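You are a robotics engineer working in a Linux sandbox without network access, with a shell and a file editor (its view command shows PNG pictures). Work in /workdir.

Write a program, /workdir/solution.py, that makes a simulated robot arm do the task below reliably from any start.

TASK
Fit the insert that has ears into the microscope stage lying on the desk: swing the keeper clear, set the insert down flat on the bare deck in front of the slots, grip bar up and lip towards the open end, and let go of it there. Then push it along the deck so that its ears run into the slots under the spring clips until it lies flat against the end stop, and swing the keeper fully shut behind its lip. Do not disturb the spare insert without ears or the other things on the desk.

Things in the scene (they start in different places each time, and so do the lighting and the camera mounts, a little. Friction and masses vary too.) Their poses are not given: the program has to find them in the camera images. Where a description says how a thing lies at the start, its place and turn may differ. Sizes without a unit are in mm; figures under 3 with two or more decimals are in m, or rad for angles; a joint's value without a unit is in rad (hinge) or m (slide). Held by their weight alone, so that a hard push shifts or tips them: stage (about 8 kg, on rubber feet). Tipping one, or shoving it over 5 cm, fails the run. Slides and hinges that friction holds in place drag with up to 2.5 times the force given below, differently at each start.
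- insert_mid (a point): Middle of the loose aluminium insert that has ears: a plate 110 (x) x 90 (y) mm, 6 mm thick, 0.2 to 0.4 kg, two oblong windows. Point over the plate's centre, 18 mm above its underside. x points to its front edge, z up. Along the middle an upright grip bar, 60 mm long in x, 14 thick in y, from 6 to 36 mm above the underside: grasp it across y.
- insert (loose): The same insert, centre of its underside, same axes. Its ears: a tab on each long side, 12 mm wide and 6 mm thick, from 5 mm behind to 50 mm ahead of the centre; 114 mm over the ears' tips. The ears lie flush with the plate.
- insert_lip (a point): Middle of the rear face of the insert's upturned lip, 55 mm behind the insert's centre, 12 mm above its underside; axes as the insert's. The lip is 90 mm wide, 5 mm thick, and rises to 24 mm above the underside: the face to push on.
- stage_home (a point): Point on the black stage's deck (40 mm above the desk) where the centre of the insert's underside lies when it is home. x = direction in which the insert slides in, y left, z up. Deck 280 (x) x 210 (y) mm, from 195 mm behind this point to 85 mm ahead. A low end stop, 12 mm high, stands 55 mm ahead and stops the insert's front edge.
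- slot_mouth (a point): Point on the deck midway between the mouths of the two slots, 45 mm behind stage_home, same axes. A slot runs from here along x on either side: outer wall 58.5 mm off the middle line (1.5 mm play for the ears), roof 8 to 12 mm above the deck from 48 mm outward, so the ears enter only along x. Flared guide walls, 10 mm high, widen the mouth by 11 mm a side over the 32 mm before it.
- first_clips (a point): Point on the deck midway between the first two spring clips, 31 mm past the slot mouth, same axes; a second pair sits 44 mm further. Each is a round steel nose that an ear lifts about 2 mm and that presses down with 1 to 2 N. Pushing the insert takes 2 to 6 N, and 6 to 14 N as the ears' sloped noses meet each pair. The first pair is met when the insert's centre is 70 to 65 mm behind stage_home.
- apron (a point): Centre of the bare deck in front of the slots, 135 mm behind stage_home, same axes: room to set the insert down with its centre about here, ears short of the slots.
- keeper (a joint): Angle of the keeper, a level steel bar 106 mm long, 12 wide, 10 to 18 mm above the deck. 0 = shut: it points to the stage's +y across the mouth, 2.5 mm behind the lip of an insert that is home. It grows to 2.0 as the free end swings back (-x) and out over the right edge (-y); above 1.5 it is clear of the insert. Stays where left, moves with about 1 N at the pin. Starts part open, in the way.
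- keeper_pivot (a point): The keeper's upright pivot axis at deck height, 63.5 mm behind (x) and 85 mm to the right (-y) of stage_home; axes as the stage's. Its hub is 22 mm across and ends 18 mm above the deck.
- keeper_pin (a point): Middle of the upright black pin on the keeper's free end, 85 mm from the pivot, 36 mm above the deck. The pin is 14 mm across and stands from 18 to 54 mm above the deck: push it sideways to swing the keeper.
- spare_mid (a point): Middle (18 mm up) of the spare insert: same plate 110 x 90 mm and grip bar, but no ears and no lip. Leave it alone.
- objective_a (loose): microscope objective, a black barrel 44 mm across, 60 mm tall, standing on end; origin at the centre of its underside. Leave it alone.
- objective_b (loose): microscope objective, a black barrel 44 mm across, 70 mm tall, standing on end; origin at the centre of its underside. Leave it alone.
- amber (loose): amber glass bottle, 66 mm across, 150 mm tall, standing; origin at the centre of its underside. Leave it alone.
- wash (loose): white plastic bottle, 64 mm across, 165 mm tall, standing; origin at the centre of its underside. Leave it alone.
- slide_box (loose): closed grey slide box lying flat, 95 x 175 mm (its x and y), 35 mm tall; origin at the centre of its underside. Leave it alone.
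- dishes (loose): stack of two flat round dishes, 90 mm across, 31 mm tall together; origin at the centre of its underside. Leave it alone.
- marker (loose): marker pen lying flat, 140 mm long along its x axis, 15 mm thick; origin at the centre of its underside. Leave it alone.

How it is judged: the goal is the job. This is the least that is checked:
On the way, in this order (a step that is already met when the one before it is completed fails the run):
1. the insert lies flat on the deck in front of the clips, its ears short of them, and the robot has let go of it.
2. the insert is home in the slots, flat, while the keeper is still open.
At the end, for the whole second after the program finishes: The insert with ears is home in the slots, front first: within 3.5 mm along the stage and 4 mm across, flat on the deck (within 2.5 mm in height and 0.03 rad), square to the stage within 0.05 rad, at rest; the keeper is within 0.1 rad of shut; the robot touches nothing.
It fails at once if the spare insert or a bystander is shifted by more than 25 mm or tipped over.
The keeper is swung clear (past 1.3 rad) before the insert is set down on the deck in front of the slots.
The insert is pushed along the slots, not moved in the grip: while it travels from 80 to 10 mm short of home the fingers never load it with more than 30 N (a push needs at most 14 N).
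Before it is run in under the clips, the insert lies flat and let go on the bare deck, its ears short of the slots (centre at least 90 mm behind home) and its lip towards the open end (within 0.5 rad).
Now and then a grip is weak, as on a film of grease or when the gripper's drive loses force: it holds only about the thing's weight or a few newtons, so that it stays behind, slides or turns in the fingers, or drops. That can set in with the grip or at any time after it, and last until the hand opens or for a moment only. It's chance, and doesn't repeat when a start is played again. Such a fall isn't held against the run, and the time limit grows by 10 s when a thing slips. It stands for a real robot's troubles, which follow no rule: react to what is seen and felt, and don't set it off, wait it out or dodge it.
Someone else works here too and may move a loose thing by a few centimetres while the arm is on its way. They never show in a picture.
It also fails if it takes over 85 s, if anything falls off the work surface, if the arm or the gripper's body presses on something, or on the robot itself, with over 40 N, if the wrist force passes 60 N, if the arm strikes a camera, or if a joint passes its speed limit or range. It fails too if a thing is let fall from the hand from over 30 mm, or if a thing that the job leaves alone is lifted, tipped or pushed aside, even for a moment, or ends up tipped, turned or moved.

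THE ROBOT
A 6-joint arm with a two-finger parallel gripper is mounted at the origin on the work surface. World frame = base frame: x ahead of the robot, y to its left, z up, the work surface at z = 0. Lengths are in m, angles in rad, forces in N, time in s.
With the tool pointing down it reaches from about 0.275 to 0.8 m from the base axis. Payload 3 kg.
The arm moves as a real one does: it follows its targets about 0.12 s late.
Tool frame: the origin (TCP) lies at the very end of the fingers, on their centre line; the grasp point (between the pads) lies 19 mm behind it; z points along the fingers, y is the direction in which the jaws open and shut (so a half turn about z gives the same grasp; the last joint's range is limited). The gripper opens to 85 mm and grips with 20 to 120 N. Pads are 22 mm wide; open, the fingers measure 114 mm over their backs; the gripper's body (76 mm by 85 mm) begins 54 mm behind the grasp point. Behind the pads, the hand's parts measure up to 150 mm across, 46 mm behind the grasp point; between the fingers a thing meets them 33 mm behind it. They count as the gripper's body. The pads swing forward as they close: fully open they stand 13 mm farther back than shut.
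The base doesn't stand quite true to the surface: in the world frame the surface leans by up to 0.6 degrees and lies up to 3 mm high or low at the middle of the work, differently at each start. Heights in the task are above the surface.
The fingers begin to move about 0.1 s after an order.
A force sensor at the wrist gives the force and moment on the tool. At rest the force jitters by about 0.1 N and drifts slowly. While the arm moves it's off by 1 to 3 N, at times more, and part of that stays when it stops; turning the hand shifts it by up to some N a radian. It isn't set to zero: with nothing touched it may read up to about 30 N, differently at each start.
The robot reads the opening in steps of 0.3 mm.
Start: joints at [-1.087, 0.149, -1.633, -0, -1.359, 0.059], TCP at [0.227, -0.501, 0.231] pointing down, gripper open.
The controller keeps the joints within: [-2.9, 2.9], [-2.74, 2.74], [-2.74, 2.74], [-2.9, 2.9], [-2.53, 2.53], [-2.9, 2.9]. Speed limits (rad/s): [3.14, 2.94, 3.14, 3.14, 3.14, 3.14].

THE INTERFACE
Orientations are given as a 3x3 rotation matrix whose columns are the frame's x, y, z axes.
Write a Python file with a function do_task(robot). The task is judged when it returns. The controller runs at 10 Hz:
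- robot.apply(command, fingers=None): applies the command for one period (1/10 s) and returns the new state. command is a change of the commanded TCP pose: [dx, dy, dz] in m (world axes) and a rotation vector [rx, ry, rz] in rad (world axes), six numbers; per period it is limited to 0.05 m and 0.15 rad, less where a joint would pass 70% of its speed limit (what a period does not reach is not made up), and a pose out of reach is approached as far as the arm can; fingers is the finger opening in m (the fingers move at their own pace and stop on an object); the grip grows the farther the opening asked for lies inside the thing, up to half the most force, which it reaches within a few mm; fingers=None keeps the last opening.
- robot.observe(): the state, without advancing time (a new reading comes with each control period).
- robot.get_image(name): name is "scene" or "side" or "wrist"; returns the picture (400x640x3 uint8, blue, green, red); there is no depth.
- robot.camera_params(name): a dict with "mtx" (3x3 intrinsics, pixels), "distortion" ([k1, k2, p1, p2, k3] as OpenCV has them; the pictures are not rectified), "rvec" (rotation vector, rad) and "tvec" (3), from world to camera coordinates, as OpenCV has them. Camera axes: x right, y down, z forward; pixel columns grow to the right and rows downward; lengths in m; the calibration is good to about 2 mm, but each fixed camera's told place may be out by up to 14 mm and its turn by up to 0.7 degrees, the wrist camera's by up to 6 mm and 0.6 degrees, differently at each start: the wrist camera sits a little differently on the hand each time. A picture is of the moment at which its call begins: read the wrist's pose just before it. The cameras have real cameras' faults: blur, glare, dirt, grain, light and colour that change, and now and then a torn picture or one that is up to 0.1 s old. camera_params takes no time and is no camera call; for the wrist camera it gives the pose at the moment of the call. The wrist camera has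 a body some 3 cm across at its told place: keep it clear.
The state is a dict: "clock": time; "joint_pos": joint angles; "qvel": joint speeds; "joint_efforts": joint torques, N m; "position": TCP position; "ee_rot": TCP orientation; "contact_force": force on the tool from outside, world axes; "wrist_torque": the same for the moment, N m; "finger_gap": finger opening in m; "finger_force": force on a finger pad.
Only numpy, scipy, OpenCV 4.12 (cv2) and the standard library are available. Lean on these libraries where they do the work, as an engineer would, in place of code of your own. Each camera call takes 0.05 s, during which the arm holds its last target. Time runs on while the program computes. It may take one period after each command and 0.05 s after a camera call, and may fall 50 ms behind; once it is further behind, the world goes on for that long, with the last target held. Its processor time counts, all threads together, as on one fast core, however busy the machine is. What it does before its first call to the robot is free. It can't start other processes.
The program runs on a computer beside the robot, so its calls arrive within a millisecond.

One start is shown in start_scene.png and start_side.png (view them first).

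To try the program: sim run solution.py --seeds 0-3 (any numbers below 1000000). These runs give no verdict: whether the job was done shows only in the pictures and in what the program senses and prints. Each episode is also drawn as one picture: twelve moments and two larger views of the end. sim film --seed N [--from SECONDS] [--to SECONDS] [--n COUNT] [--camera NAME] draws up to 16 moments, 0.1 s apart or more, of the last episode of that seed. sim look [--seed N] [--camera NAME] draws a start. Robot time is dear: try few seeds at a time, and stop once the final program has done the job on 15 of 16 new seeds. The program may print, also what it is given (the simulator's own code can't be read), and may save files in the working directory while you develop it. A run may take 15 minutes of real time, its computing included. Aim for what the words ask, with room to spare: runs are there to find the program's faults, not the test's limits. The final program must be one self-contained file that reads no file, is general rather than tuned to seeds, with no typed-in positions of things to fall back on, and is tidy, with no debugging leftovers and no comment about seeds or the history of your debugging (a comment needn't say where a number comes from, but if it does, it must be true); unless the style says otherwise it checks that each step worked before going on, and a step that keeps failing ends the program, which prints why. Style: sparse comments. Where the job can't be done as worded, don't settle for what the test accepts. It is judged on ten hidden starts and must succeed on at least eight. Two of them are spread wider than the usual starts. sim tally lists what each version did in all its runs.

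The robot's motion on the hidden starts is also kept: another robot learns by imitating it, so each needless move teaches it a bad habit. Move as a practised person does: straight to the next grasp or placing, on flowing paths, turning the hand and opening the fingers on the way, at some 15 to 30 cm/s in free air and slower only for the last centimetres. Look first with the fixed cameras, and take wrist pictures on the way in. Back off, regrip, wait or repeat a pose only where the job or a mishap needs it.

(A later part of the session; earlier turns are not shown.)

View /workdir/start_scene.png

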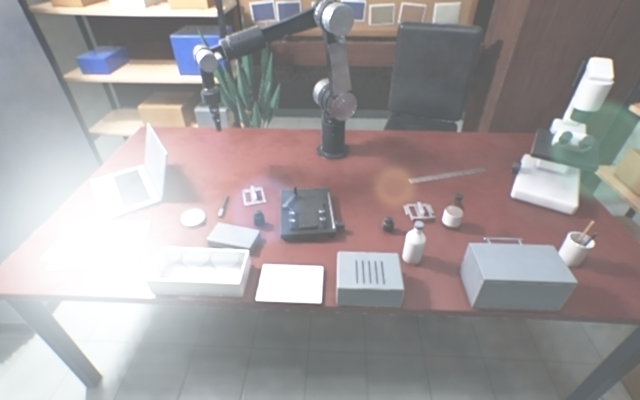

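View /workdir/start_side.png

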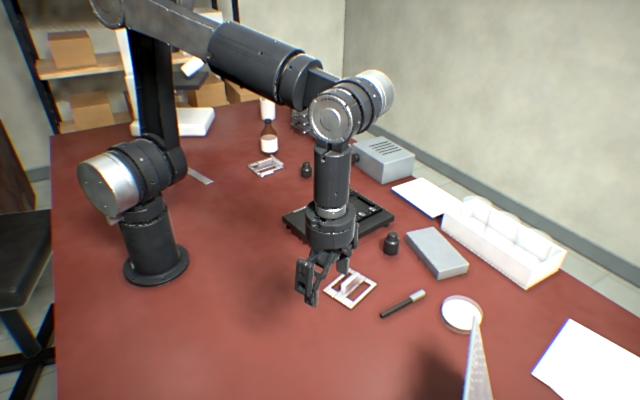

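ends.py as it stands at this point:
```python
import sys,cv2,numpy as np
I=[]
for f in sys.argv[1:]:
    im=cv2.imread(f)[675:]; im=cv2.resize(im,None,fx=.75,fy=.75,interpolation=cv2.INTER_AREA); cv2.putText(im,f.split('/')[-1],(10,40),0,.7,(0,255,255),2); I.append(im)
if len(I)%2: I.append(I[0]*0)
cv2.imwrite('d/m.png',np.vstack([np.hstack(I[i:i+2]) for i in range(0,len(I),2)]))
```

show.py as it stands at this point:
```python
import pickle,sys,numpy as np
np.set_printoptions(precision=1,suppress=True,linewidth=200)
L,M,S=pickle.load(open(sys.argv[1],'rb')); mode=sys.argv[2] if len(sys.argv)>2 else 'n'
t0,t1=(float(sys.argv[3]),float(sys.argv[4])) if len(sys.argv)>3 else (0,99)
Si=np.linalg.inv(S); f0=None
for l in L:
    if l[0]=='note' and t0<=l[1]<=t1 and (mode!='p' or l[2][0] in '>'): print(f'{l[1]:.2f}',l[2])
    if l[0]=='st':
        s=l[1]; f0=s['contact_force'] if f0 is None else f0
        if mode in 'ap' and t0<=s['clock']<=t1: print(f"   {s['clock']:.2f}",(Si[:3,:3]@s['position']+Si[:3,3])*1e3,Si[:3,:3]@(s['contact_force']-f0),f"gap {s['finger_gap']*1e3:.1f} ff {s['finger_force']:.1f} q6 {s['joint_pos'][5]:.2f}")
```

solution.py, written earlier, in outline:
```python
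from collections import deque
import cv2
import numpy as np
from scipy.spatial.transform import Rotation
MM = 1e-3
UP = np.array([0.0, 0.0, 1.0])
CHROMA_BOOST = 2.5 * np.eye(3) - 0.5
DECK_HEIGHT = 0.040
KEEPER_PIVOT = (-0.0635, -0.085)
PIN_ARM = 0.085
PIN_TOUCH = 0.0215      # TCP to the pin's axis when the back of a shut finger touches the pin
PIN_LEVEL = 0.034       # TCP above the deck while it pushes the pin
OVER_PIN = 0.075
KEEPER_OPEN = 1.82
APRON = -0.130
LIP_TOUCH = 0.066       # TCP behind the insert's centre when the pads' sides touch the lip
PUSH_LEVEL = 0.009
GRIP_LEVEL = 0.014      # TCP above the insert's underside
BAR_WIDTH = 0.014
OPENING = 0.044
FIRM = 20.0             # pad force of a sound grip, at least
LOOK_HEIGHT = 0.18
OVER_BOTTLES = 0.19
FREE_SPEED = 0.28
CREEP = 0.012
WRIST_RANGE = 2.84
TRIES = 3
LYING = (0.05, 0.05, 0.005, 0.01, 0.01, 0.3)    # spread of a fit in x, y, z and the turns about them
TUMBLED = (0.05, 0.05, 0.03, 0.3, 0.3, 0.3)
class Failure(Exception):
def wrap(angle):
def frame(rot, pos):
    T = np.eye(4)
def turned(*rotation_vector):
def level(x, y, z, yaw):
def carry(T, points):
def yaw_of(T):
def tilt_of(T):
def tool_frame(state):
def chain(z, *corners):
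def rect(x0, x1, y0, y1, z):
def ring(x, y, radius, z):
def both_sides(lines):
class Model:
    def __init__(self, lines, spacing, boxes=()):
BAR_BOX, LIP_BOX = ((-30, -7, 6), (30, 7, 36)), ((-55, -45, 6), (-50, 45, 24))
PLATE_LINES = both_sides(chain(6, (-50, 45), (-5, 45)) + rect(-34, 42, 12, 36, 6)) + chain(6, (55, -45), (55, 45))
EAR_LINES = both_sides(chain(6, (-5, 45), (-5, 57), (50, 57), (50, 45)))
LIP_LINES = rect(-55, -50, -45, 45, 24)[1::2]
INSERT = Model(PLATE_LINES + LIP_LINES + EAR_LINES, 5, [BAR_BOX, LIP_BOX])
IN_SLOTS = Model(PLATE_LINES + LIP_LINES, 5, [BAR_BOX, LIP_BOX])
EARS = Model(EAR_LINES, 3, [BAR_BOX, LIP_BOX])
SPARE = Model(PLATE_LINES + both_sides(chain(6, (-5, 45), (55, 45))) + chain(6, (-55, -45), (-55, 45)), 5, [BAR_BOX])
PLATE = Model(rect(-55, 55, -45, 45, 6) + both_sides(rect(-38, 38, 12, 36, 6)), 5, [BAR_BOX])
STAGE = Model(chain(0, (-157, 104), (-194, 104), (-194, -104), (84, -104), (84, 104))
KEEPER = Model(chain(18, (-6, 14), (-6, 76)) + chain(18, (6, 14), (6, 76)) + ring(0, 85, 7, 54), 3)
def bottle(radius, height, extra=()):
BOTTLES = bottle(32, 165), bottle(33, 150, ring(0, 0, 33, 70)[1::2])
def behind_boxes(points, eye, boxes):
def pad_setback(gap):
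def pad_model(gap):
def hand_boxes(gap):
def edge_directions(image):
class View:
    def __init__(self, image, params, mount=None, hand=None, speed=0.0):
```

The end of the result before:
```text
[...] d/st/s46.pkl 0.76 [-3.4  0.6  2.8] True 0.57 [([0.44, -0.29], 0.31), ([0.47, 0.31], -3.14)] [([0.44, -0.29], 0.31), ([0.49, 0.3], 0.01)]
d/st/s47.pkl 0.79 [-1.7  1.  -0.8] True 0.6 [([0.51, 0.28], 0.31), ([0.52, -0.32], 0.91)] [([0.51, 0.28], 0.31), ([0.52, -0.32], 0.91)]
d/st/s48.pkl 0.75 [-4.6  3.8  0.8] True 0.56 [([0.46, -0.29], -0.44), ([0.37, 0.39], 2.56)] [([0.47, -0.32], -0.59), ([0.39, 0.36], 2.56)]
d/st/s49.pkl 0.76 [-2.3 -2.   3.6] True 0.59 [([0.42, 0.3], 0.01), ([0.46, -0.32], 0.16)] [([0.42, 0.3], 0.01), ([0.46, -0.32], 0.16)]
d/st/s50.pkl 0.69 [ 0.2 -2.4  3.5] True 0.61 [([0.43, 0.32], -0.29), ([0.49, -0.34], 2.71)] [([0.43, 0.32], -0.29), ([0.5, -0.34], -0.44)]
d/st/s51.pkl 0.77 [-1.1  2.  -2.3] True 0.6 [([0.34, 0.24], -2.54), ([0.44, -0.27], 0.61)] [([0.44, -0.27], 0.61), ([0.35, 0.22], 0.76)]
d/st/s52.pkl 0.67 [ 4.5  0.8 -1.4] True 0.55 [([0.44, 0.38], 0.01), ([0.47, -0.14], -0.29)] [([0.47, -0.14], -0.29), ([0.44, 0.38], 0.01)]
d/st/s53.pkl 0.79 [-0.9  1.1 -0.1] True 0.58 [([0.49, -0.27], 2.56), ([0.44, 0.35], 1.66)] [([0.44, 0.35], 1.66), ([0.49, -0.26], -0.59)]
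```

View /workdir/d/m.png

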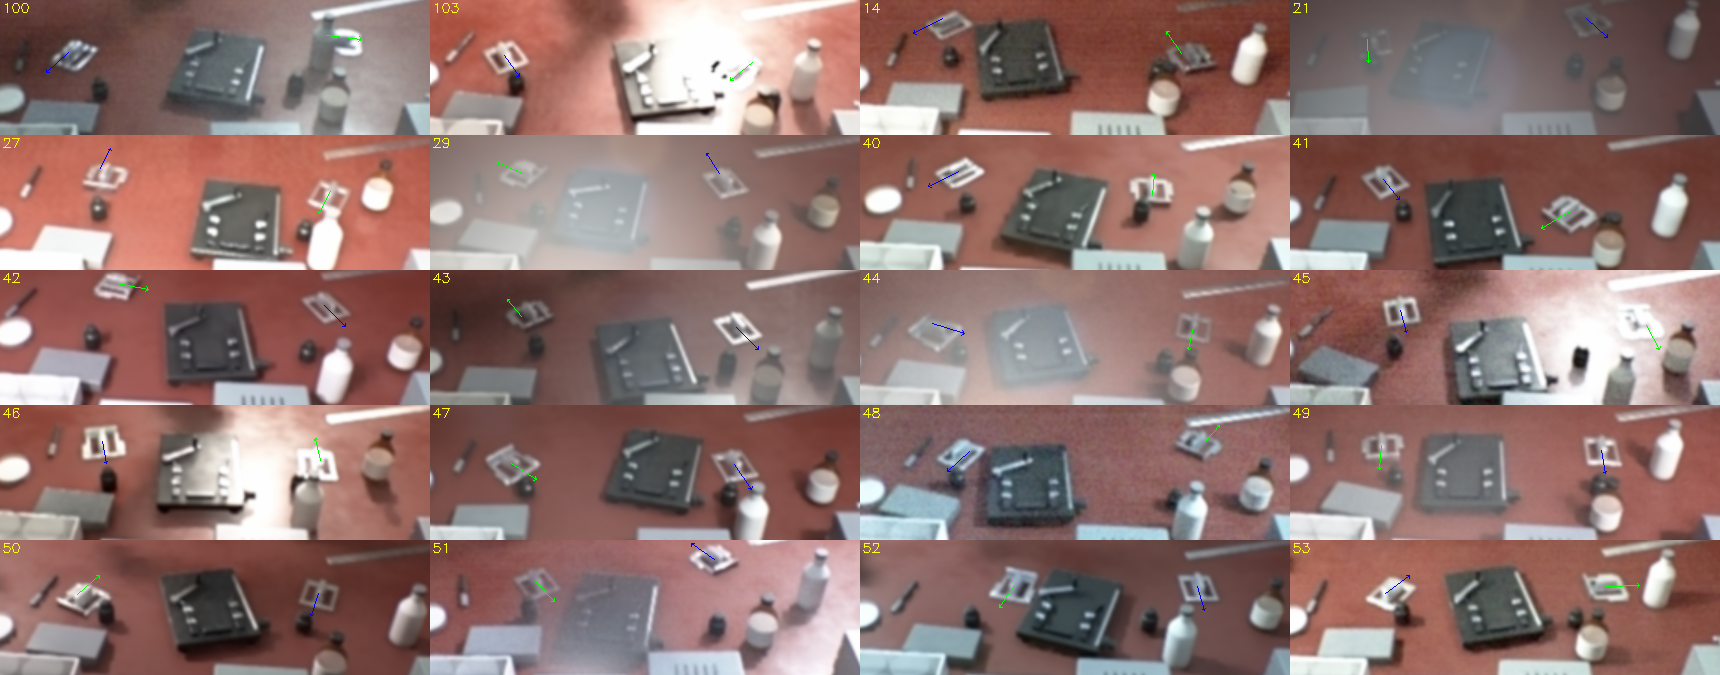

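```bash
cd /workdir; cat > ends.py <<'E'
import sys,cv2,numpy as np
I=[]
for f in sys.argv[1:]:
    F=cv2.imread(f); a,b=F[85:175,50:260],F[535:625,950:1160]
    z=lambda i:cv2.resize(i,(420,180),interpolation=cv2.INTER_CUBIC)
    im=np.hstack([np.vstack([z(a),z(b)]),cv2.resize(F[675:,:600],(480,360),interpolation=cv2.INTER_AREA)]); cv2.putText(im,f.split('/')[-1],(430,40),0,.7,(0,255,255),2); I.append(im)
if len(I)%2: I.append(I[0]*0)
cv2.imwrite('d/m.png',np.vstack([np.hstack(I[i:i+2]) for i in range(0,len(I),2)]))
E
cat solution.py shim.py > dev.py; for s in 100 103 41 45; do sim run dev.py --seeds $s > d/o$s.txt & done; wait; cat d/o{100,103,41,45}.txt; python3 ends.py $(grep -ho 'pics/film.*png' d/o{100,103,41,45}.txt); python3 show.py $(grep -o 'd/run.*' d/o100.txt) p 5.5 15.5 | cut -c1-60 | awk 'NR%2==0 || />/'
```

View /workdir/d/m.png

```text
seed 100: ran (27.26 s, 0.71 s of it while the program computed)
  peaks (forces smoothed over 0.04 s; joint_speed as a share of its limit): {'wrist_N': 18.26, 'joint_speed': 0.45}
  printed:
    the insert is home and the keeper is shut
    /workdir/d/run_1799227306.84.pkl
seed 100 drawn, picture: /workdir/pics/film_58_100.png
1 run
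seed 103: ran (25.19 s, 0.69 s of it while the program computed)
  peaks (forces smoothed over 0.04 s; joint_speed as a share of its limit): {'wrist_N': 18.94, 'joint_speed': 0.45}; upsets: ['insert was moved 18 mm at 4.5 s']
  printed:
    the insert is home and the keeper is shut
    /workdir/d/run_1799227305.73.pkl
seed 103 drawn, picture: /workdir/pics/film_57_103.png
1 run
seed 41: ran (27.13 s, 0.68 s of it while the program computed)
  peaks (forces smoothed over 0.04 s; joint_speed as a share of its limit): {'wrist_N': 17.54, 'joint_speed': 0.46}; upsets: ['insert was moved 15 mm at 4.2 s']
  printed:
    the insert is home and the keeper is shut
    /workdir/d/run_1799227310.43.pkl
seed 41 drawn, picture: /workdir/pics/film_59_41.png
1 run
seed 45: ran (27.42 s, 0.68 s of it while the program computed)
  peaks (forces smoothed over 0.04 s; joint_speed as a share of its limit): {'wrist_N': 19.03, 'joint_speed': 0.43}
  printed:
    the insert is home and the keeper is shut
    /workdir/d/run_1799227307.44.pkl
seed 45 drawn, picture: /workdir/pics/film_60_45.png
1 run
   5.61 [-148.9  -54.3   29.8] [-1.6  2.5 -0.6] gap -0.0 ff 
   5.81 [-151.4  -72.2   33.1] [-0.6  2.4 -1.6] gap -0.0 ff 
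   6.06 [-155.6  -83.5   51.2] [0.4 0.5 0.3] gap -0.0 ff 0.0
6.06 > grasp
6.06 > reach_insert
   6.31 [-153.6  -84.4   87.8] [0.3 1.3 0.9] gap 20.8 ff 0.0
   6.56 [-154.3  -80.9  122.3] [ 0.2 -0.8  0.8] gap 44.0 ff 
   6.81 [-166.9  -47.4  139.5] [-0.5 -1.2 -0.4] gap 44.0 ff 
   7.06 [-186.7    4.7  144.7] [ 0.9 -1.1 -0.4] gap 44.0 ff 
   7.31 [-206.9   57.   147.9] [ 0.3 -0.7  1.2] gap 44.0 ff 
   7.56 [-227.1  109.4  150.2] [0.7 0.9 0.2] gap 44.0 ff 0.0
   7.81 [-247.6  161.5  152.6] [ 0.7 -0.4  0.7] gap 44.0 ff 
   8.06 [-268.   213.6  155. ] [0.5 0.6 0.1] gap 44.0 ff 0.0
   8.31 [-285.8  259.   156.5] [0.9 0.6 0.6] gap 44.0 ff 0.0
   8.56 [-290.4  288.6  148.2] [-0.3  1.   0.9] gap 44.0 ff 
   8.81 [-284.8  305.2  126.4] [ 0.2  0.8 -0.2] gap 44.0 ff 
   9.06 [-281.5  313.   101. ] [-1.   0.7  0.7] gap 44.0 ff 
   9.31 [-283.4  310.1   65. ] [ 0.7 -0.1 -1.5] gap 44.0 ff 
   9.56 [-283.6  309.4   31.3] [ 0.2  0.8 -0.8] gap 44.0 ff 
   9.81 [-283.6  309.     3. ] [-0.3  1.2  0.2] gap 44.0 ff 
   10.01 [-283.3  309.5  -13.9] [-0.1  0.6  0.1] gap 44.0 ff
   10.21 [-283.4  309.2  -22.4] [-0.7  1.1 -0.8] gap 44.0 ff
   10.41 [-283.4  309.3  -22.8] [-0.5  1.1 -0.1] gap 15.8 ff
10.51 > carry_to
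   10.76 [-283.6  308.9  -22.1] [-0.8  1.1 -3.1] gap 12.9 ff
   11.01 [-284.3  305.6    6.3] [-0.1  1.2 -2.4] gap 12.9 ff
   11.26 [-283.   308.2   52. ] [-0.7  2.3 -2.8] gap 12.9 ff
   11.51 [-283.1  308.5   94.7] [-0.3  2.6 -2.5] gap 12.9 ff
   11.76 [-283.   308.3  137.1] [ 0.1  2.2 -2. ] gap 12.9 ff
   12.01 [-272.7  292.6  166.9] [-1.1  3.6 -1.9] gap 12.9 ff
   12.26 [-252.2  250.8  172.9] [-1.1  1.7 -1.8] gap 12.9 ff
   12.51 [-229.1  202.   173.2] [-1.   2.3 -3. ] gap 12.9 ff
   12.76 [-205.6  154.3  173.6] [ 0.   0.3 -2.9] gap 12.9 ff
   13.01 [-181.8  106.9  173.9] [-0.6  1.4 -2.7] gap 12.9 ff
   13.26 [-157.8   59.6  174.2] [-1.9  1.2 -2.1] gap 12.9 ff
13.26 > set_down
   13.36 [-148.4   41.1  174. ] [-0.4  0.8 -3. ] gap 12.9 ff
   13.61 [-132.     9.3  164.9] [ 1.   0.5 -0.9] gap 12.9 ff
   13.86 [-128.6    0.4  130.5] [ 1.3  0.9 -2.3] gap 12.9 ff
   14.11 [-128.7    0.3   93.3] [ 0.6  1.2 -1.3] gap 12.9 ff
   14.36 [-128.8    0.2   60.2] [-0.5  0.5 -2.5] gap 12.9 ff
   14.61 [-129.3   -0.1   36.7] [-0.3  0.6 -2.3] gap 12.9 ff
   14.86 [-129.1   -0.5   26.1] [-0.8  0.7 -1.9] gap 12.9 ff
   15.11 [-129.    -0.5   22.4] [-0.2  0.5 -2.5] gap 12.9 ff
   15.31 [-129.    -0.5   20.2] [-0.   0.5 -2.5] gap 12.9 ff
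```

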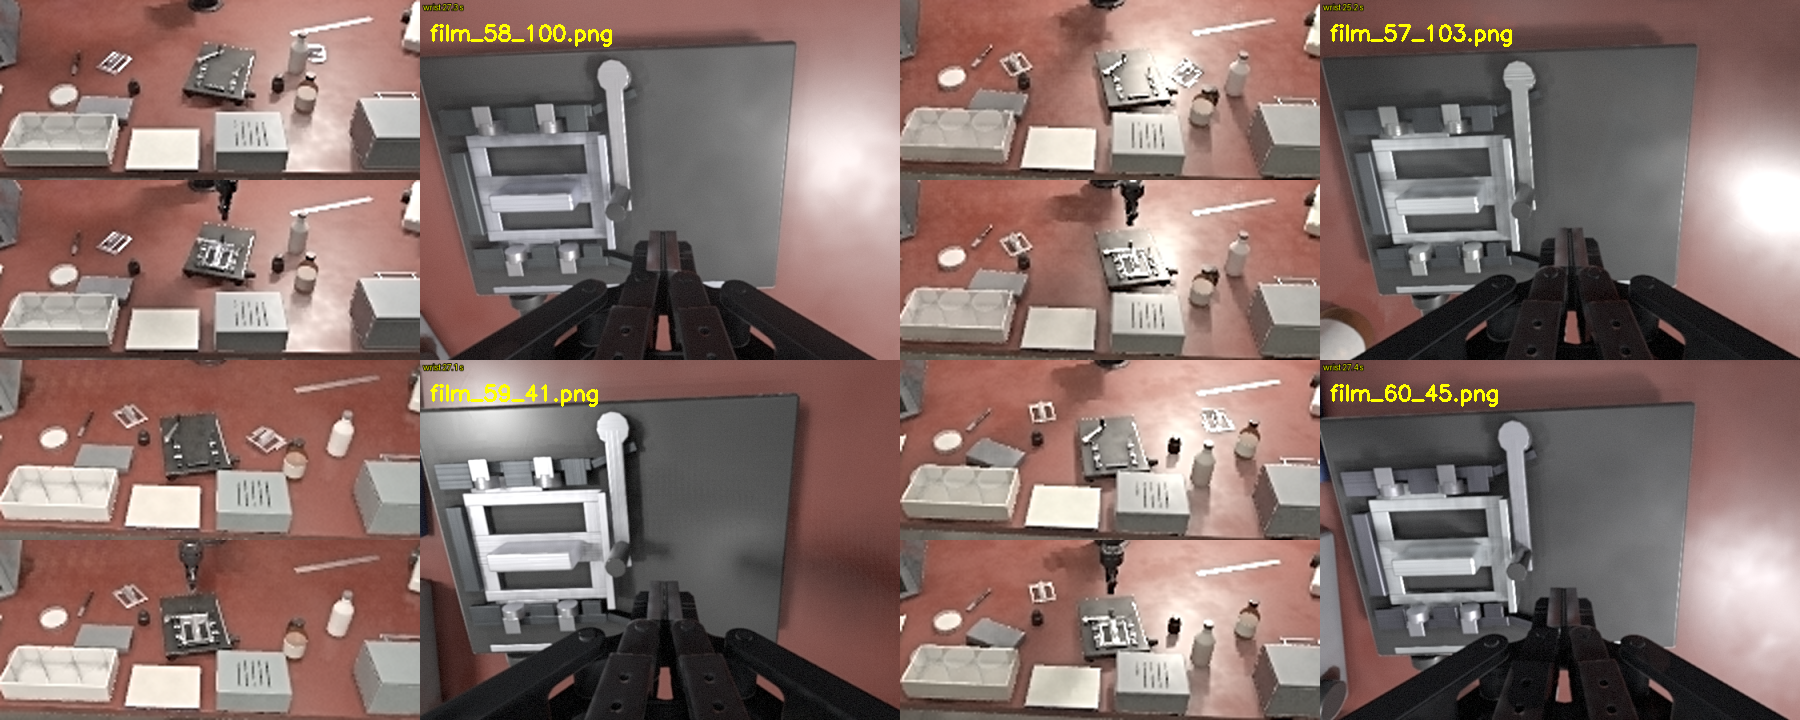

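```bash
cd /workdir; md5sum solution.py; sim run solution.py --seeds 200-207 | grep -v drawn; python3 ends.py $(ls pics/film_*_20[0-7].png)
```

View /workdir/d/m.png

```text
a4a4682c9d58bd848297cd41393dc438  solution.py
seed 200: ran (23.42 s, 0.57 s of it while the program computed)
  peaks (forces smoothed over 0.04 s; joint_speed as a share of its limit): {'wrist_N': 17.64, 'joint_speed': 0.45}
  printed:
    the insert is home and the keeper is shut
seed 201: ran (24.27 s, 0.57 s of it while the program computed)
  peaks (forces smoothed over 0.04 s; joint_speed as a share of its limit): {'wrist_N': 21.68, 'joint_speed': 0.49}
  printed:
    the insert is home and the keeper is shut
seed 202: ran (25.31 s, 0.61 s of it while the program computed)
  peaks (forces smoothed over 0.04 s; joint_speed as a share of its limit): {'wrist_N': 17.72, 'joint_speed': 0.43}
  printed:
    the insert is home and the keeper is shut
seed 203: ran (28.22 s, 0.72 s of it while the program computed)
  peaks (forces smoothed over 0.04 s; joint_speed as a share of its limit): {'wrist_N': 22.57, 'joint_speed': 0.45}; upsets: ['insert was moved 23 mm at 10.4 s']
  printed:
    the wrist camera does not find the stage and its keeper
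    the insert is home and the keeper is shut
seed 204: ran (25.51 s, 0.61 s of it while the program computed)
  peaks (forces smoothed over 0.04 s; joint_speed as a share of its limit): {'wrist_N': 20.43, 'joint_speed': 0.46}
  printed:
    the insert is home and the keeper is shut
seed 205: ran (26.69 s, 0.59 s of it while the program computed)
  peaks (forces smoothed over 0.04 s; joint_speed as a share of its limit): {'wrist_N': 24.41, 'joint_speed': 0.47}; upsets: ['insert was moved 21 mm at 7.9 s']
  printed:
    the insert is home and the keeper is shut
seed 206: ran (28.17 s, 0.57 s of it while the program computed)
  peaks (forces smoothed over 0.04 s; joint_speed as a share of its limit): {'wrist_N': 20.45, 'joint_speed': 0.49}; upsets: ['insert was moved 22 mm at 8.7 s']
  printed:
    the insert is home and the keeper is shut
seed 207: ran (25.11 s, 0.61 s of it while the program computed)
  peaks (forces smoothed over 0.04 s; joint_speed as a share of its limit): {'wrist_N': 17.57, 'joint_speed': 0.48}; upsets: ['insert was moved 16 mm at 2.6 s']
  printed:
    the insert is home and the keeper is shut
8 run
```

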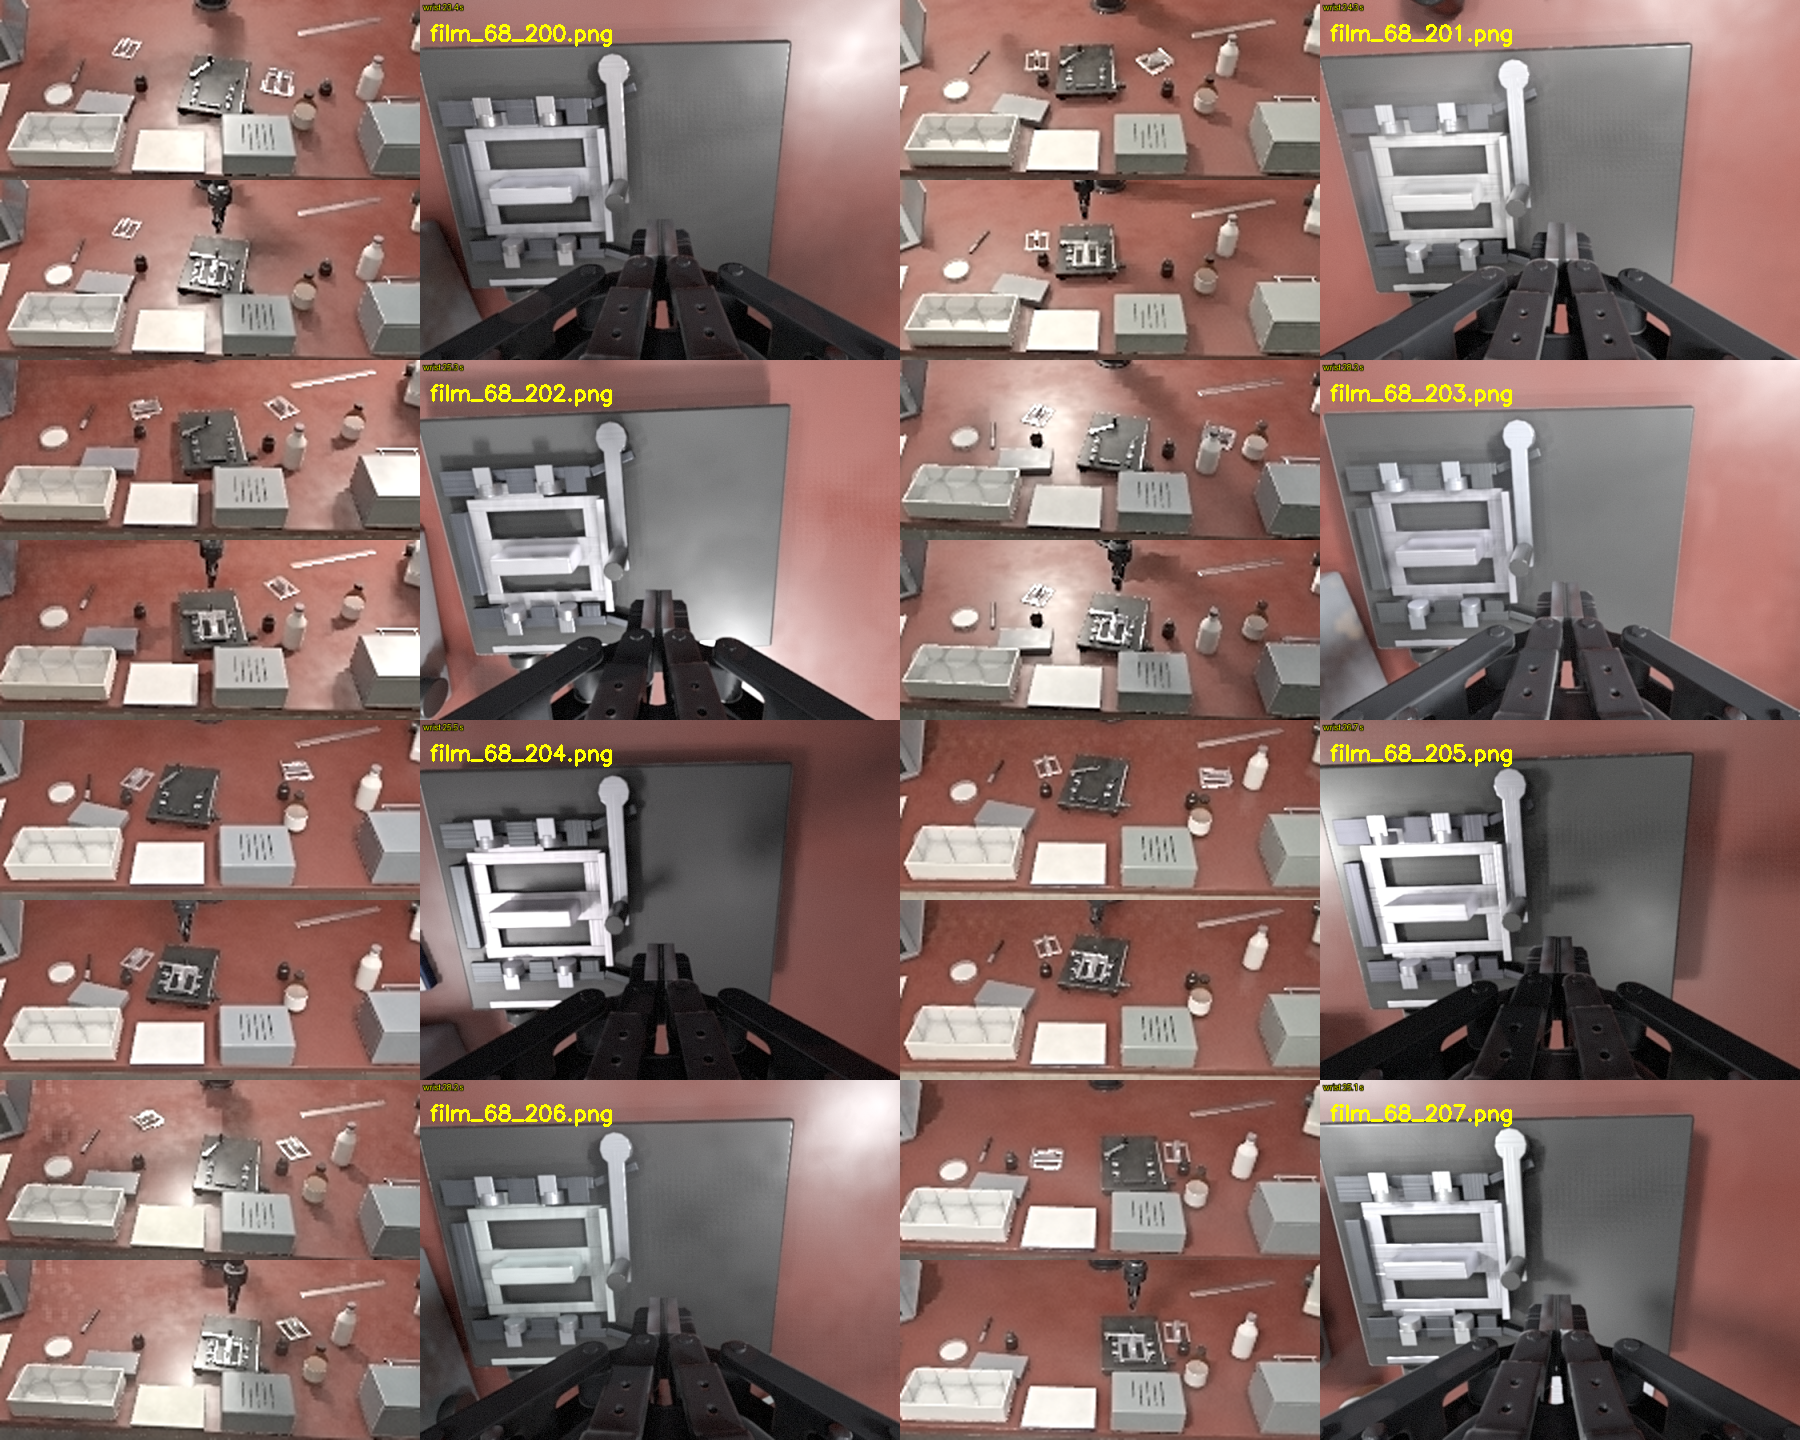

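```bash
cd /workdir; (cat solution.py shim.py; echo "
def _stop(s): raise Failure('early end')
Job.place_insert=_stop") > dA.py; sim run dA.py --seeds 203; f=$(ls -t d/run_*|head -1); python3 show.py $f n | grep -v insert | cut -c1-120; cat > b3.py <<'E'
import pickle,sys
from solution import *
L,M,S=pickle.load(open(sys.argv[1],'rb')); I=[]
for l in L:
    if l[0]=='im' and l[1]=='wrist' and l[2]['clock']>2.6:
        im=cv2.imdecode(l[4],1); v=View(im,l[3],M,l[2]); F=v.fit(STAGE,S,LYING)
        print(round(l[2]['clock'],2),v.visible(STAGE,S).mean().round(2),round(v.support(STAGE,F),2),np.round(read_keeper(v,F),2))
        I.append(cv2.resize(im,None,fx=.7,fy=.7))
cv2.imwrite('d/m.png',np.vstack([np.hstack(I[i:i+4]) for i in (0,4,8)]))
E
python3 b3.py $f
```

View /workdir/d/m.png

```text
seed 203: ran (9.75 s, 0.7 s of it while the program computed)
  peaks (forces smoothed over 0.04 s; joint_speed as a share of its limit): {'wrist_N': 2.47, 'joint_speed': 0.43}
  printed:
    the wrist camera does not find the stage and its keeper
    stopped: early end
    /workdir/d/run_1799227441.70.pkl
seed 203 drawn, picture: /workdir/pics/film_69_203.png
1 run
0.00 > survey
0.78 < survey None
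0.78 > open_keeper
0.93   stage 0 [ 0.725 -0.21   0.04 ] yaw -0.060 tilt 0.000 0.68
1.23   stage 0 [ 0.725 -0.21   0.04 ] yaw -0.060 tilt 0.000 0.68
1.48   stage 0 [ 0.725 -0.21   0.04 ] yaw -0.060 tilt 0.000 0.68
1.73   stage 0 [ 0.725 -0.21   0.04 ] yaw -0.060 tilt 0.000 0.68
1.98   stage 0 [ 0.725 -0.21   0.04 ] yaw -0.060 tilt 0.000 0.68
2.23   stage 0 [ 0.725 -0.21   0.04 ] yaw -0.060 tilt 0.000 0.68
2.48   stage 0 [ 0.725 -0.21   0.04 ] yaw -0.060 tilt 0.000 0.68
2.73   stage 0 [ 0.725 -0.21   0.04 ] yaw -0.060 tilt 0.000 0.68
2.98   stage 0 [ 0.725 -0.21   0.04 ] yaw -0.060 tilt 0.000 0.68
3.23   stage 0 [ 0.725 -0.21   0.04 ] yaw -0.060 tilt 0.000 0.68
3.48   stage 0 [ 0.725 -0.21   0.04 ] yaw -0.060 tilt 0.000 0.68
3.73   stage 0 [ 0.725 -0.21   0.04 ] yaw -0.060 tilt 0.000 0.68
3.98   stage 0 [ 0.725 -0.21   0.04 ] yaw -0.060 tilt 0.000 0.68
4.23   stage 0 [ 0.725 -0.21   0.04 ] yaw -0.060 tilt 0.000 0.68
4.80   stage 0 [0.68  0.025 0.04 ] yaw -0.120 tilt 0.000 0.7
5.05   stage 0 [0.68  0.025 0.04 ] yaw -0.120 tilt 0.000 0.7
5.30   stage 0 [0.68  0.025 0.04 ] yaw -0.120 tilt 0.000 0.7
5.55   keeper 0.7 0
5.55   stage 1 [0.6632 0.0103 0.0426] yaw -0.141 tilt 0.003 0.7
5.80   keeper 0.58 1
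5.80   stage 2 [0.6636 0.0115 0.0412] yaw -0.142 tilt 0.003 0.58
6.05   keeper 0.59 2
6.05   stage 3 [0.664  0.0123 0.0402] yaw -0.143 tilt 0.004 0.59
6.30   keeper 0.6 3
6.30   stage 4 [0.6645 0.0129 0.0396] yaw -0.143 tilt 0.004 0.6
6.55   keeper 0.6 3
6.55   stage 5 [0.6647 0.0131 0.0394] yaw -0.143 tilt 0.002 0.6
6.80   keeper 0.6 3
6.80   stage 6 [0.6648 0.0133 0.0392] yaw -0.142 tilt 0.002 0.6
6.80 > swing
7.90 < swing True
8.25   keeper 1.72 1
8.35 < open_keeper None
2.68 0.11 0.0 [-0.06  0.  ]
2.93 0.2 0.0 [-0.06  0.  ]
3.18 0.14 0.0 [-0.06  0.  ]
3.43 0.14 0.0 [-0.06  0.  ]
3.68 0.14 0.0 [-0.06  0.  ]
3.93 0.14 0.0 [-0.06  0.  ]
4.18 0.14 0.0 [-0.06  0.  ]
4.75 0.14 0.0 [-0.06  0.  ]
5.0 0.21 0.0 [-0.06  0.  ]
5.25 0.33 0.6 [-0.06  0.  ]
5.5 0.58 0.54 [2.   0.07]
5.75 0.73 0.63 [0.58 0.58]
6.0 0.78 0.75 [0.6  0.84]
6.25 0.78 0.82 [0.6  0.78]
6.5 0.73 0.8 [0.6  0.76]
6.75 0.68 0.78 [0.62 0.72]
8.2 0.29 0.0 [1.76 0.67]
```

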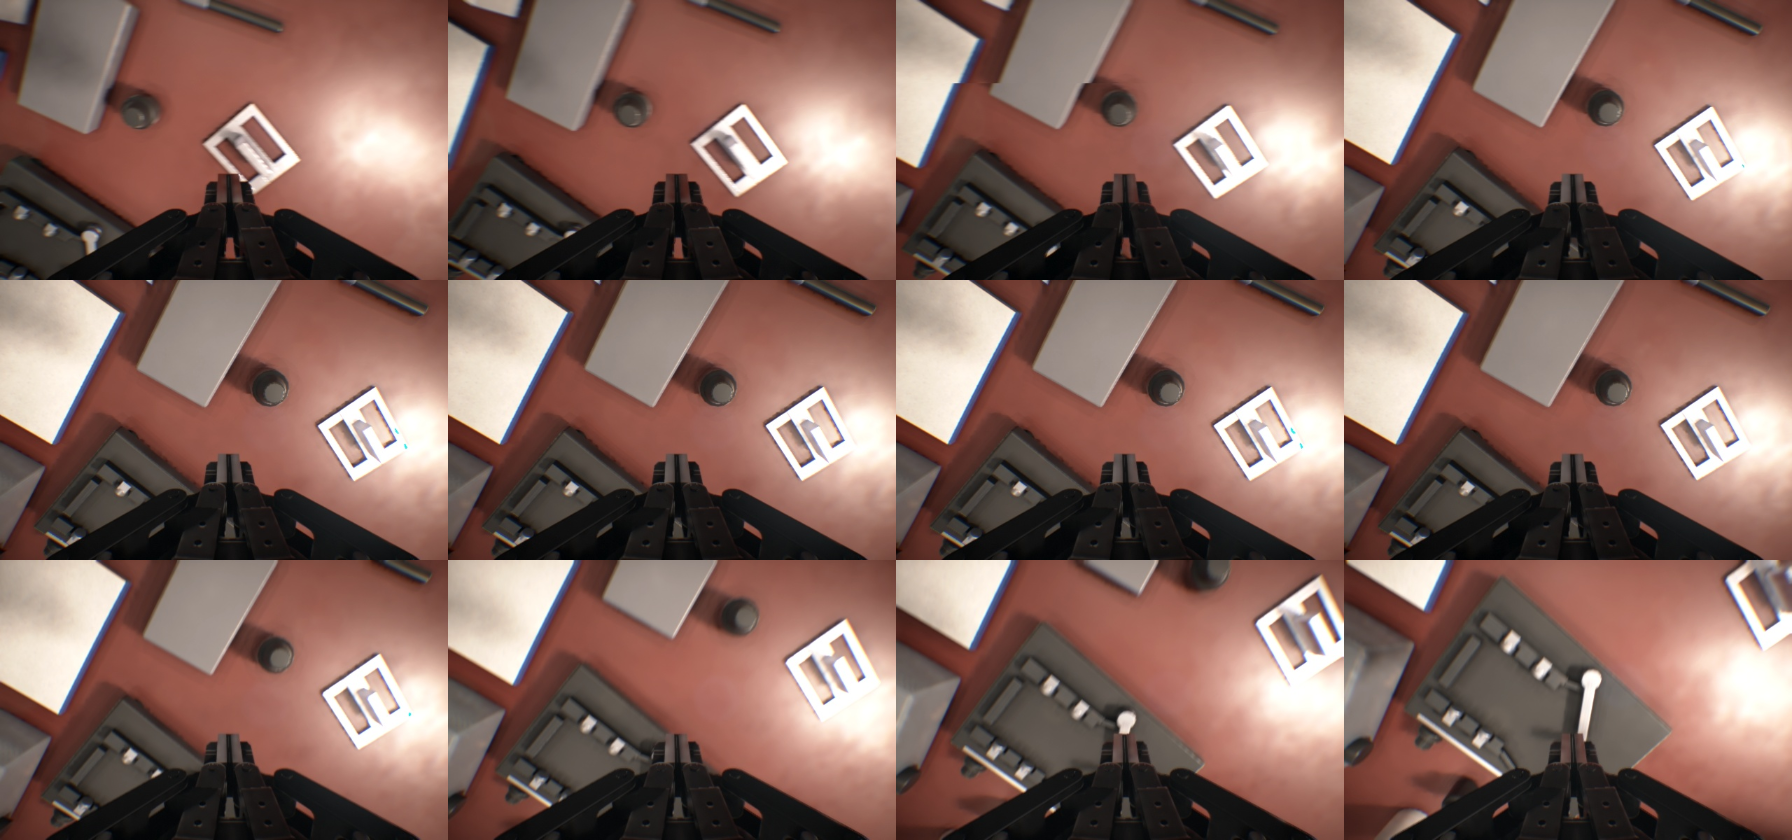

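```bash
cd /workdir; sim run solution.py --seeds 208-215 | grep -v drawn; python3 ends.py $(ls pics/film_*_20[89].png pics/film_*_21[0-5].png); md5sum solution.py; grep -n -i "seed\|DBG\|open(" solution.py; grep -n "^import\|^from" solution.py; sim tally | tail -8
```

View /workdir/d/m.png

```text
seed 208: ran (26.3 s, 0.65 s of it while the program computed)
  peaks (forces smoothed over 0.04 s; joint_speed as a share of its limit): {'wrist_N': 20.79, 'joint_speed': 0.45}
  printed:
    the insert is home and the keeper is shut
seed 209: ran (26.09 s, 0.64 s of it while the program computed)
  peaks (forces smoothed over 0.04 s; joint_speed as a share of its limit): {'wrist_N': 29.35, 'joint_speed': 0.43}
  printed:
    the insert is home and the keeper is shut
seed 210: ran (26.92 s, 0.62 s of it while the program computed)
  peaks (forces smoothed over 0.04 s; joint_speed as a share of its limit): {'wrist_N': 15.01, 'joint_speed': 0.43}; upsets: ['insert was moved 23 mm at 8.1 s']
  printed:
    the insert is home and the keeper is shut
seed 211: ran (26.17 s, 0.62 s of it while the program computed)
  peaks (forces smoothed over 0.04 s; joint_speed as a share of its limit): {'wrist_N': 17.83, 'joint_speed': 0.45}; upsets: ['insert was moved 22 mm at 7.7 s']
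  printed:
    the insert is home and the keeper is shut
seed 212: ran (26.85 s, 0.55 s of it while the program computed)
  peaks (forces smoothed over 0.04 s; joint_speed as a share of its limit): {'wrist_N': 18.45, 'joint_speed': 0.44}
  printed:
    the insert is home and the keeper is shut
seed 213: ran (29.14 s, 0.59 s of it while the program computed)
  peaks (forces smoothed over 0.04 s; joint_speed as a share of its limit): {'wrist_N': 18.41, 'joint_speed': 0.45}
  printed:
    the insert is home and the keeper is shut
seed 214: ran (27.46 s, 0.66 s of it while the program computed)
  peaks (forces smoothed over 0.04 s; joint_speed as a share of its limit): {'wrist_N': 19.35, 'joint_speed': 0.45}; upsets: ['insert was moved 24 mm at 7.5 s']
  printed:
    the insert is home and the keeper is shut
seed 215: ran (25.8 s, 0.55 s of it while the program computed)
  peaks (forces smoothed over 0.04 s; joint_speed as a share of its limit): {'wrist_N': 19.45, 'joint_speed': 0.46}; upsets: ['insert was moved 25 mm at 7.4 s']
  printed:
    the insert is home and the keeper is shut
8 run
a4a4682c9d58bd848297cd41393dc438  solution.py
2:from collections import deque
4:import cv2
5:import numpy as np
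6:from scipy.spatial.transform import Rotation
version 12, dC.py: 2 runs, on seeds 1,20; peak wrist force 22 N, highest fall 45 mm, largest shift of a thing to be left alone 0 mm
version 13, dB.py: 2 runs, on seeds 6,17; peak wrist force 23 N, highest fall 54 mm, largest shift of a thing to be left alone 0 mm
version 14, dA.py: 1 runs, on seeds 0; peak wrist force 19 N, highest fall 0 mm, largest shift of a thing to be left alone 0 mm
version 15, solution.py: 8 runs, on seeds 100-107; peak wrist force 30 N, highest fall 8 mm, largest shift of a thing to be left alone 245 mm
version 16, p0.py: 20 runs, on seeds 14,21,27,29,40-53,100,103; peak wrist force 0 N, highest fall 0 mm, largest shift of a thing to be left alone 0 mm
version 17, dev.py: 4 runs, on seeds 41,45,100,103; peak wrist force 19 N, highest fall 0 mm, largest shift of a thing to be left alone 0 mm
version 18, solution.py as it stands: 16 runs, on seeds 200-215; peak wrist force 29 N, highest fall 0 mm, largest shift of a thing to be left alone 0 mm
version 19, dA.py: 1 runs, on seeds 203; peak wrist force 2 N, highest fall 0 mm, largest shift of a thing to be left alone 0 mm
```

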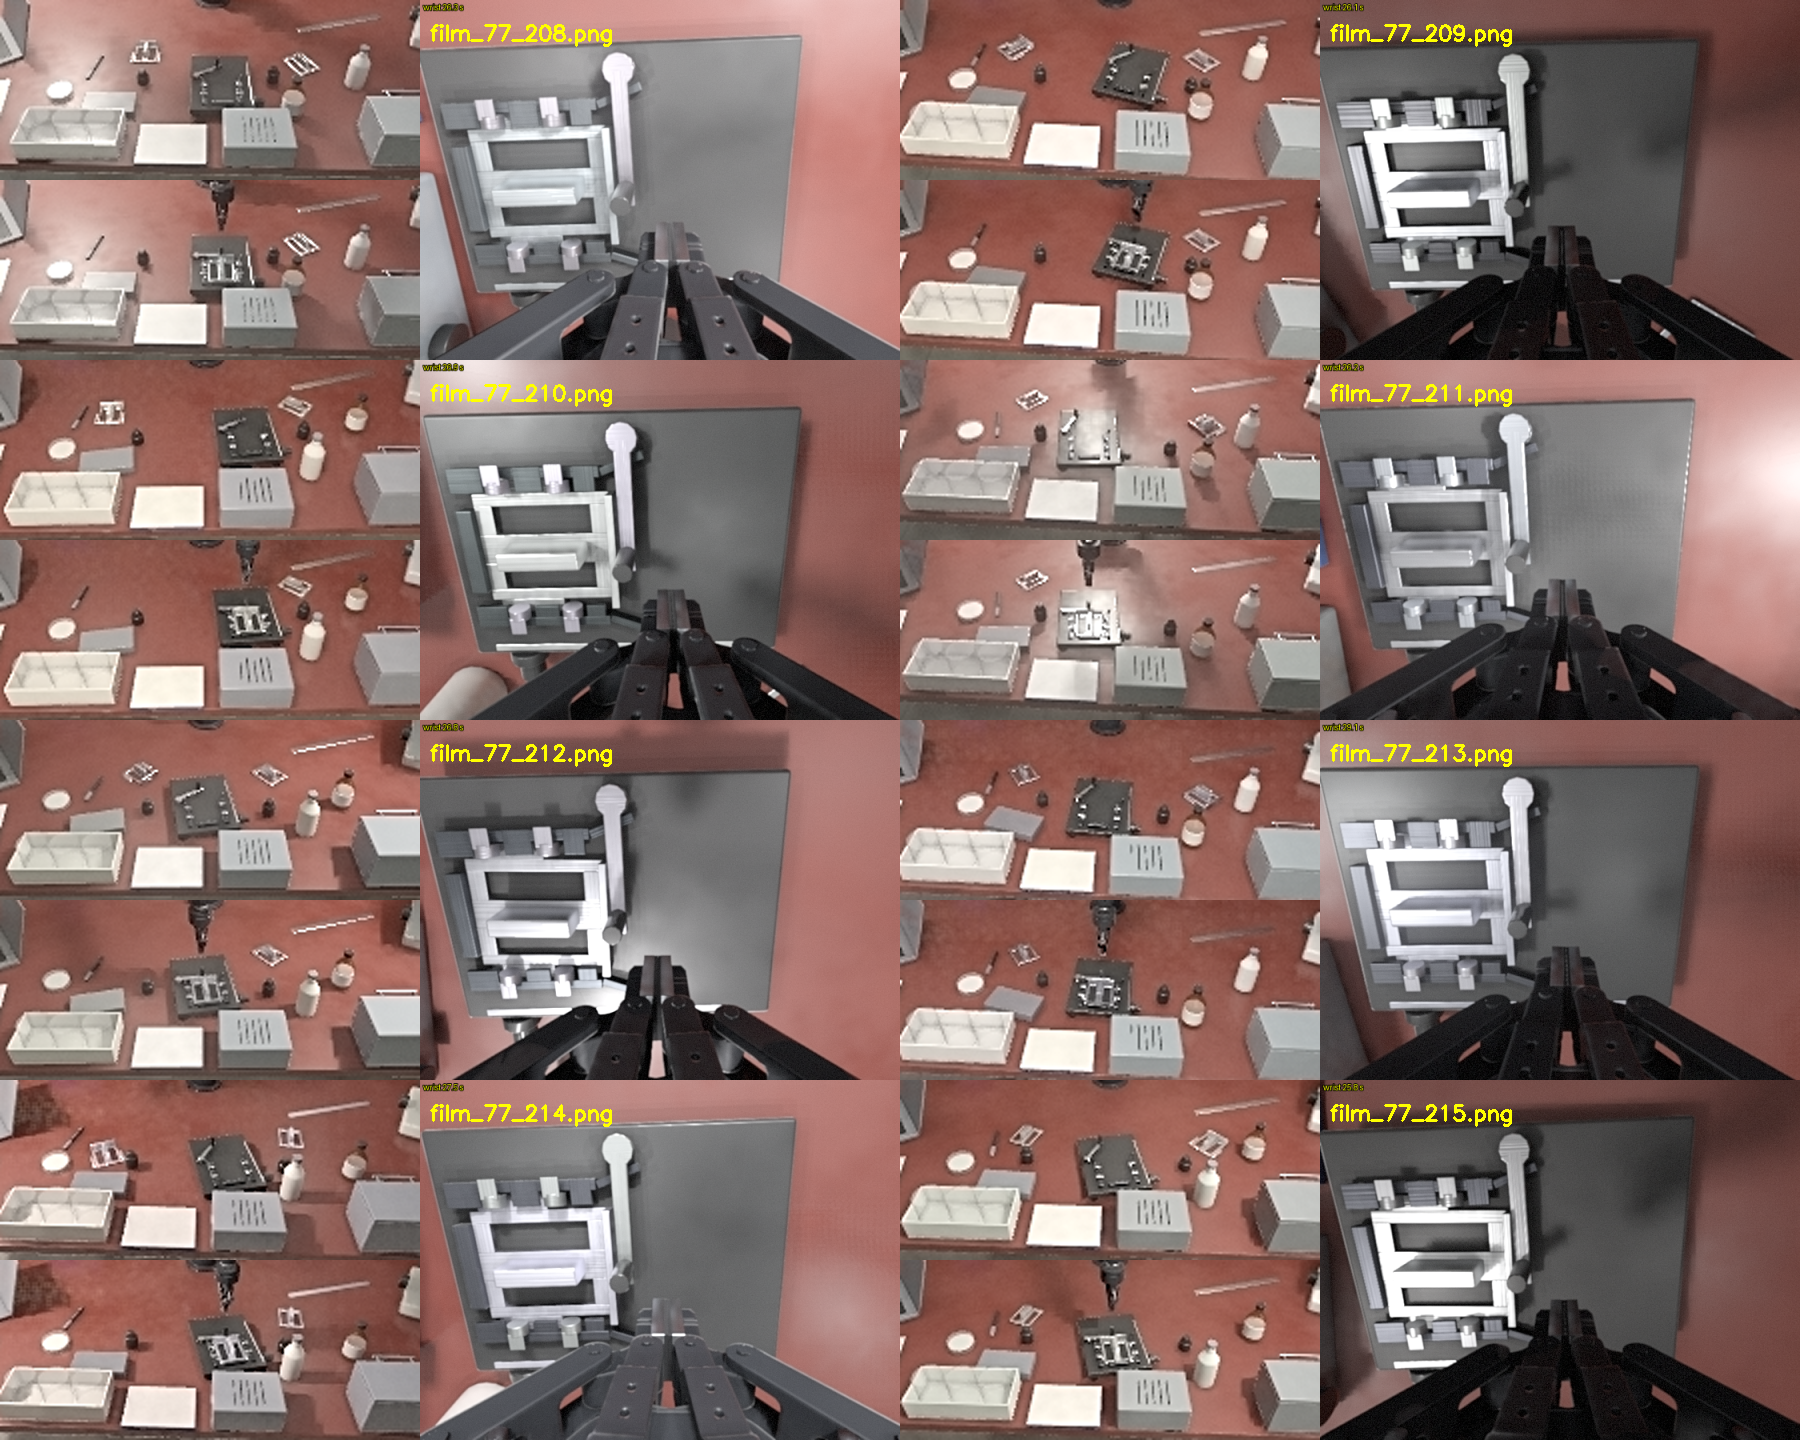

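```bash
cd /workdir; sim tally; rm -f dA.py dB.py dC.py dev.py v1.py v2.py vis.py a?.py b?.py cal*.py p0.py p1.py drop.py; rm -rf __pycache__; md5sum solution.py; ls
```

```text
versions 1-7: 17 runs
version 8, dB.py: 2 runs, on seeds 11-12; peak wrist force 22 N, highest fall 78 mm, largest shift of a thing to be left alone 0 mm
version 9, dC.py: 1 runs, on seeds 17; peak wrist force 19 N, highest fall 40 mm, largest shift of a thing to be left alone 0 mm
version 10, dB.py: 2 runs, on seeds 14-15; peak wrist force 24 N, highest fall 67 mm, largest shift of a thing to be left alone 0 mm
version 11, dA.py: 1 runs, on seeds 16; peak wrist force 18 N, highest fall 0 mm, largest shift of a thing to be left alone 0 mm
version 12, dC.py: 2 runs, on seeds 1,20; peak wrist force 22 N, highest fall 45 mm, largest shift of a thing to be left alone 0 mm
version 13, dB.py: 2 runs, on seeds 6,17; peak wrist force 23 N, highest fall 54 mm, largest shift of a thing to be left alone 0 mm
version 14, dA.py: 1 runs, on seeds 0; peak wrist force 19 N, highest fall 0 mm, largest shift of a thing to be left alone 0 mm
version 15, solution.py: 8 runs, on seeds 100-107; peak wrist force 30 N, highest fall 8 mm, largest shift of a thing to be left alone 245 mm
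version 16, p0.py: 20 runs, on seeds 14,21,27,29,40-53,100,103; peak wrist force 0 N, highest fall 0 mm, largest shift of a thing to be left alone 0 mm
version 17, dev.py: 4 runs, on seeds 41,45,100,103; peak wrist force 19 N, highest fall 0 mm, largest shift of a thing to be left alone 0 mm
version 18, solution.py as it stands: 16 runs, on seeds 200-215; peak wrist force 29 N, highest fall 0 mm, largest shift of a thing to be left alone 0 mm
version 19, dA.py: 1 runs, on seeds 203; peak wrist force 2 N, highest fall 0 mm, largest shift of a thing to be left alone 0 mm
a4a4682c9d58bd848297cd41393dc438  solution.py
d
ends.py
pics
shim.py
show.py
solution.py
start_scene.png
start_side.png
```

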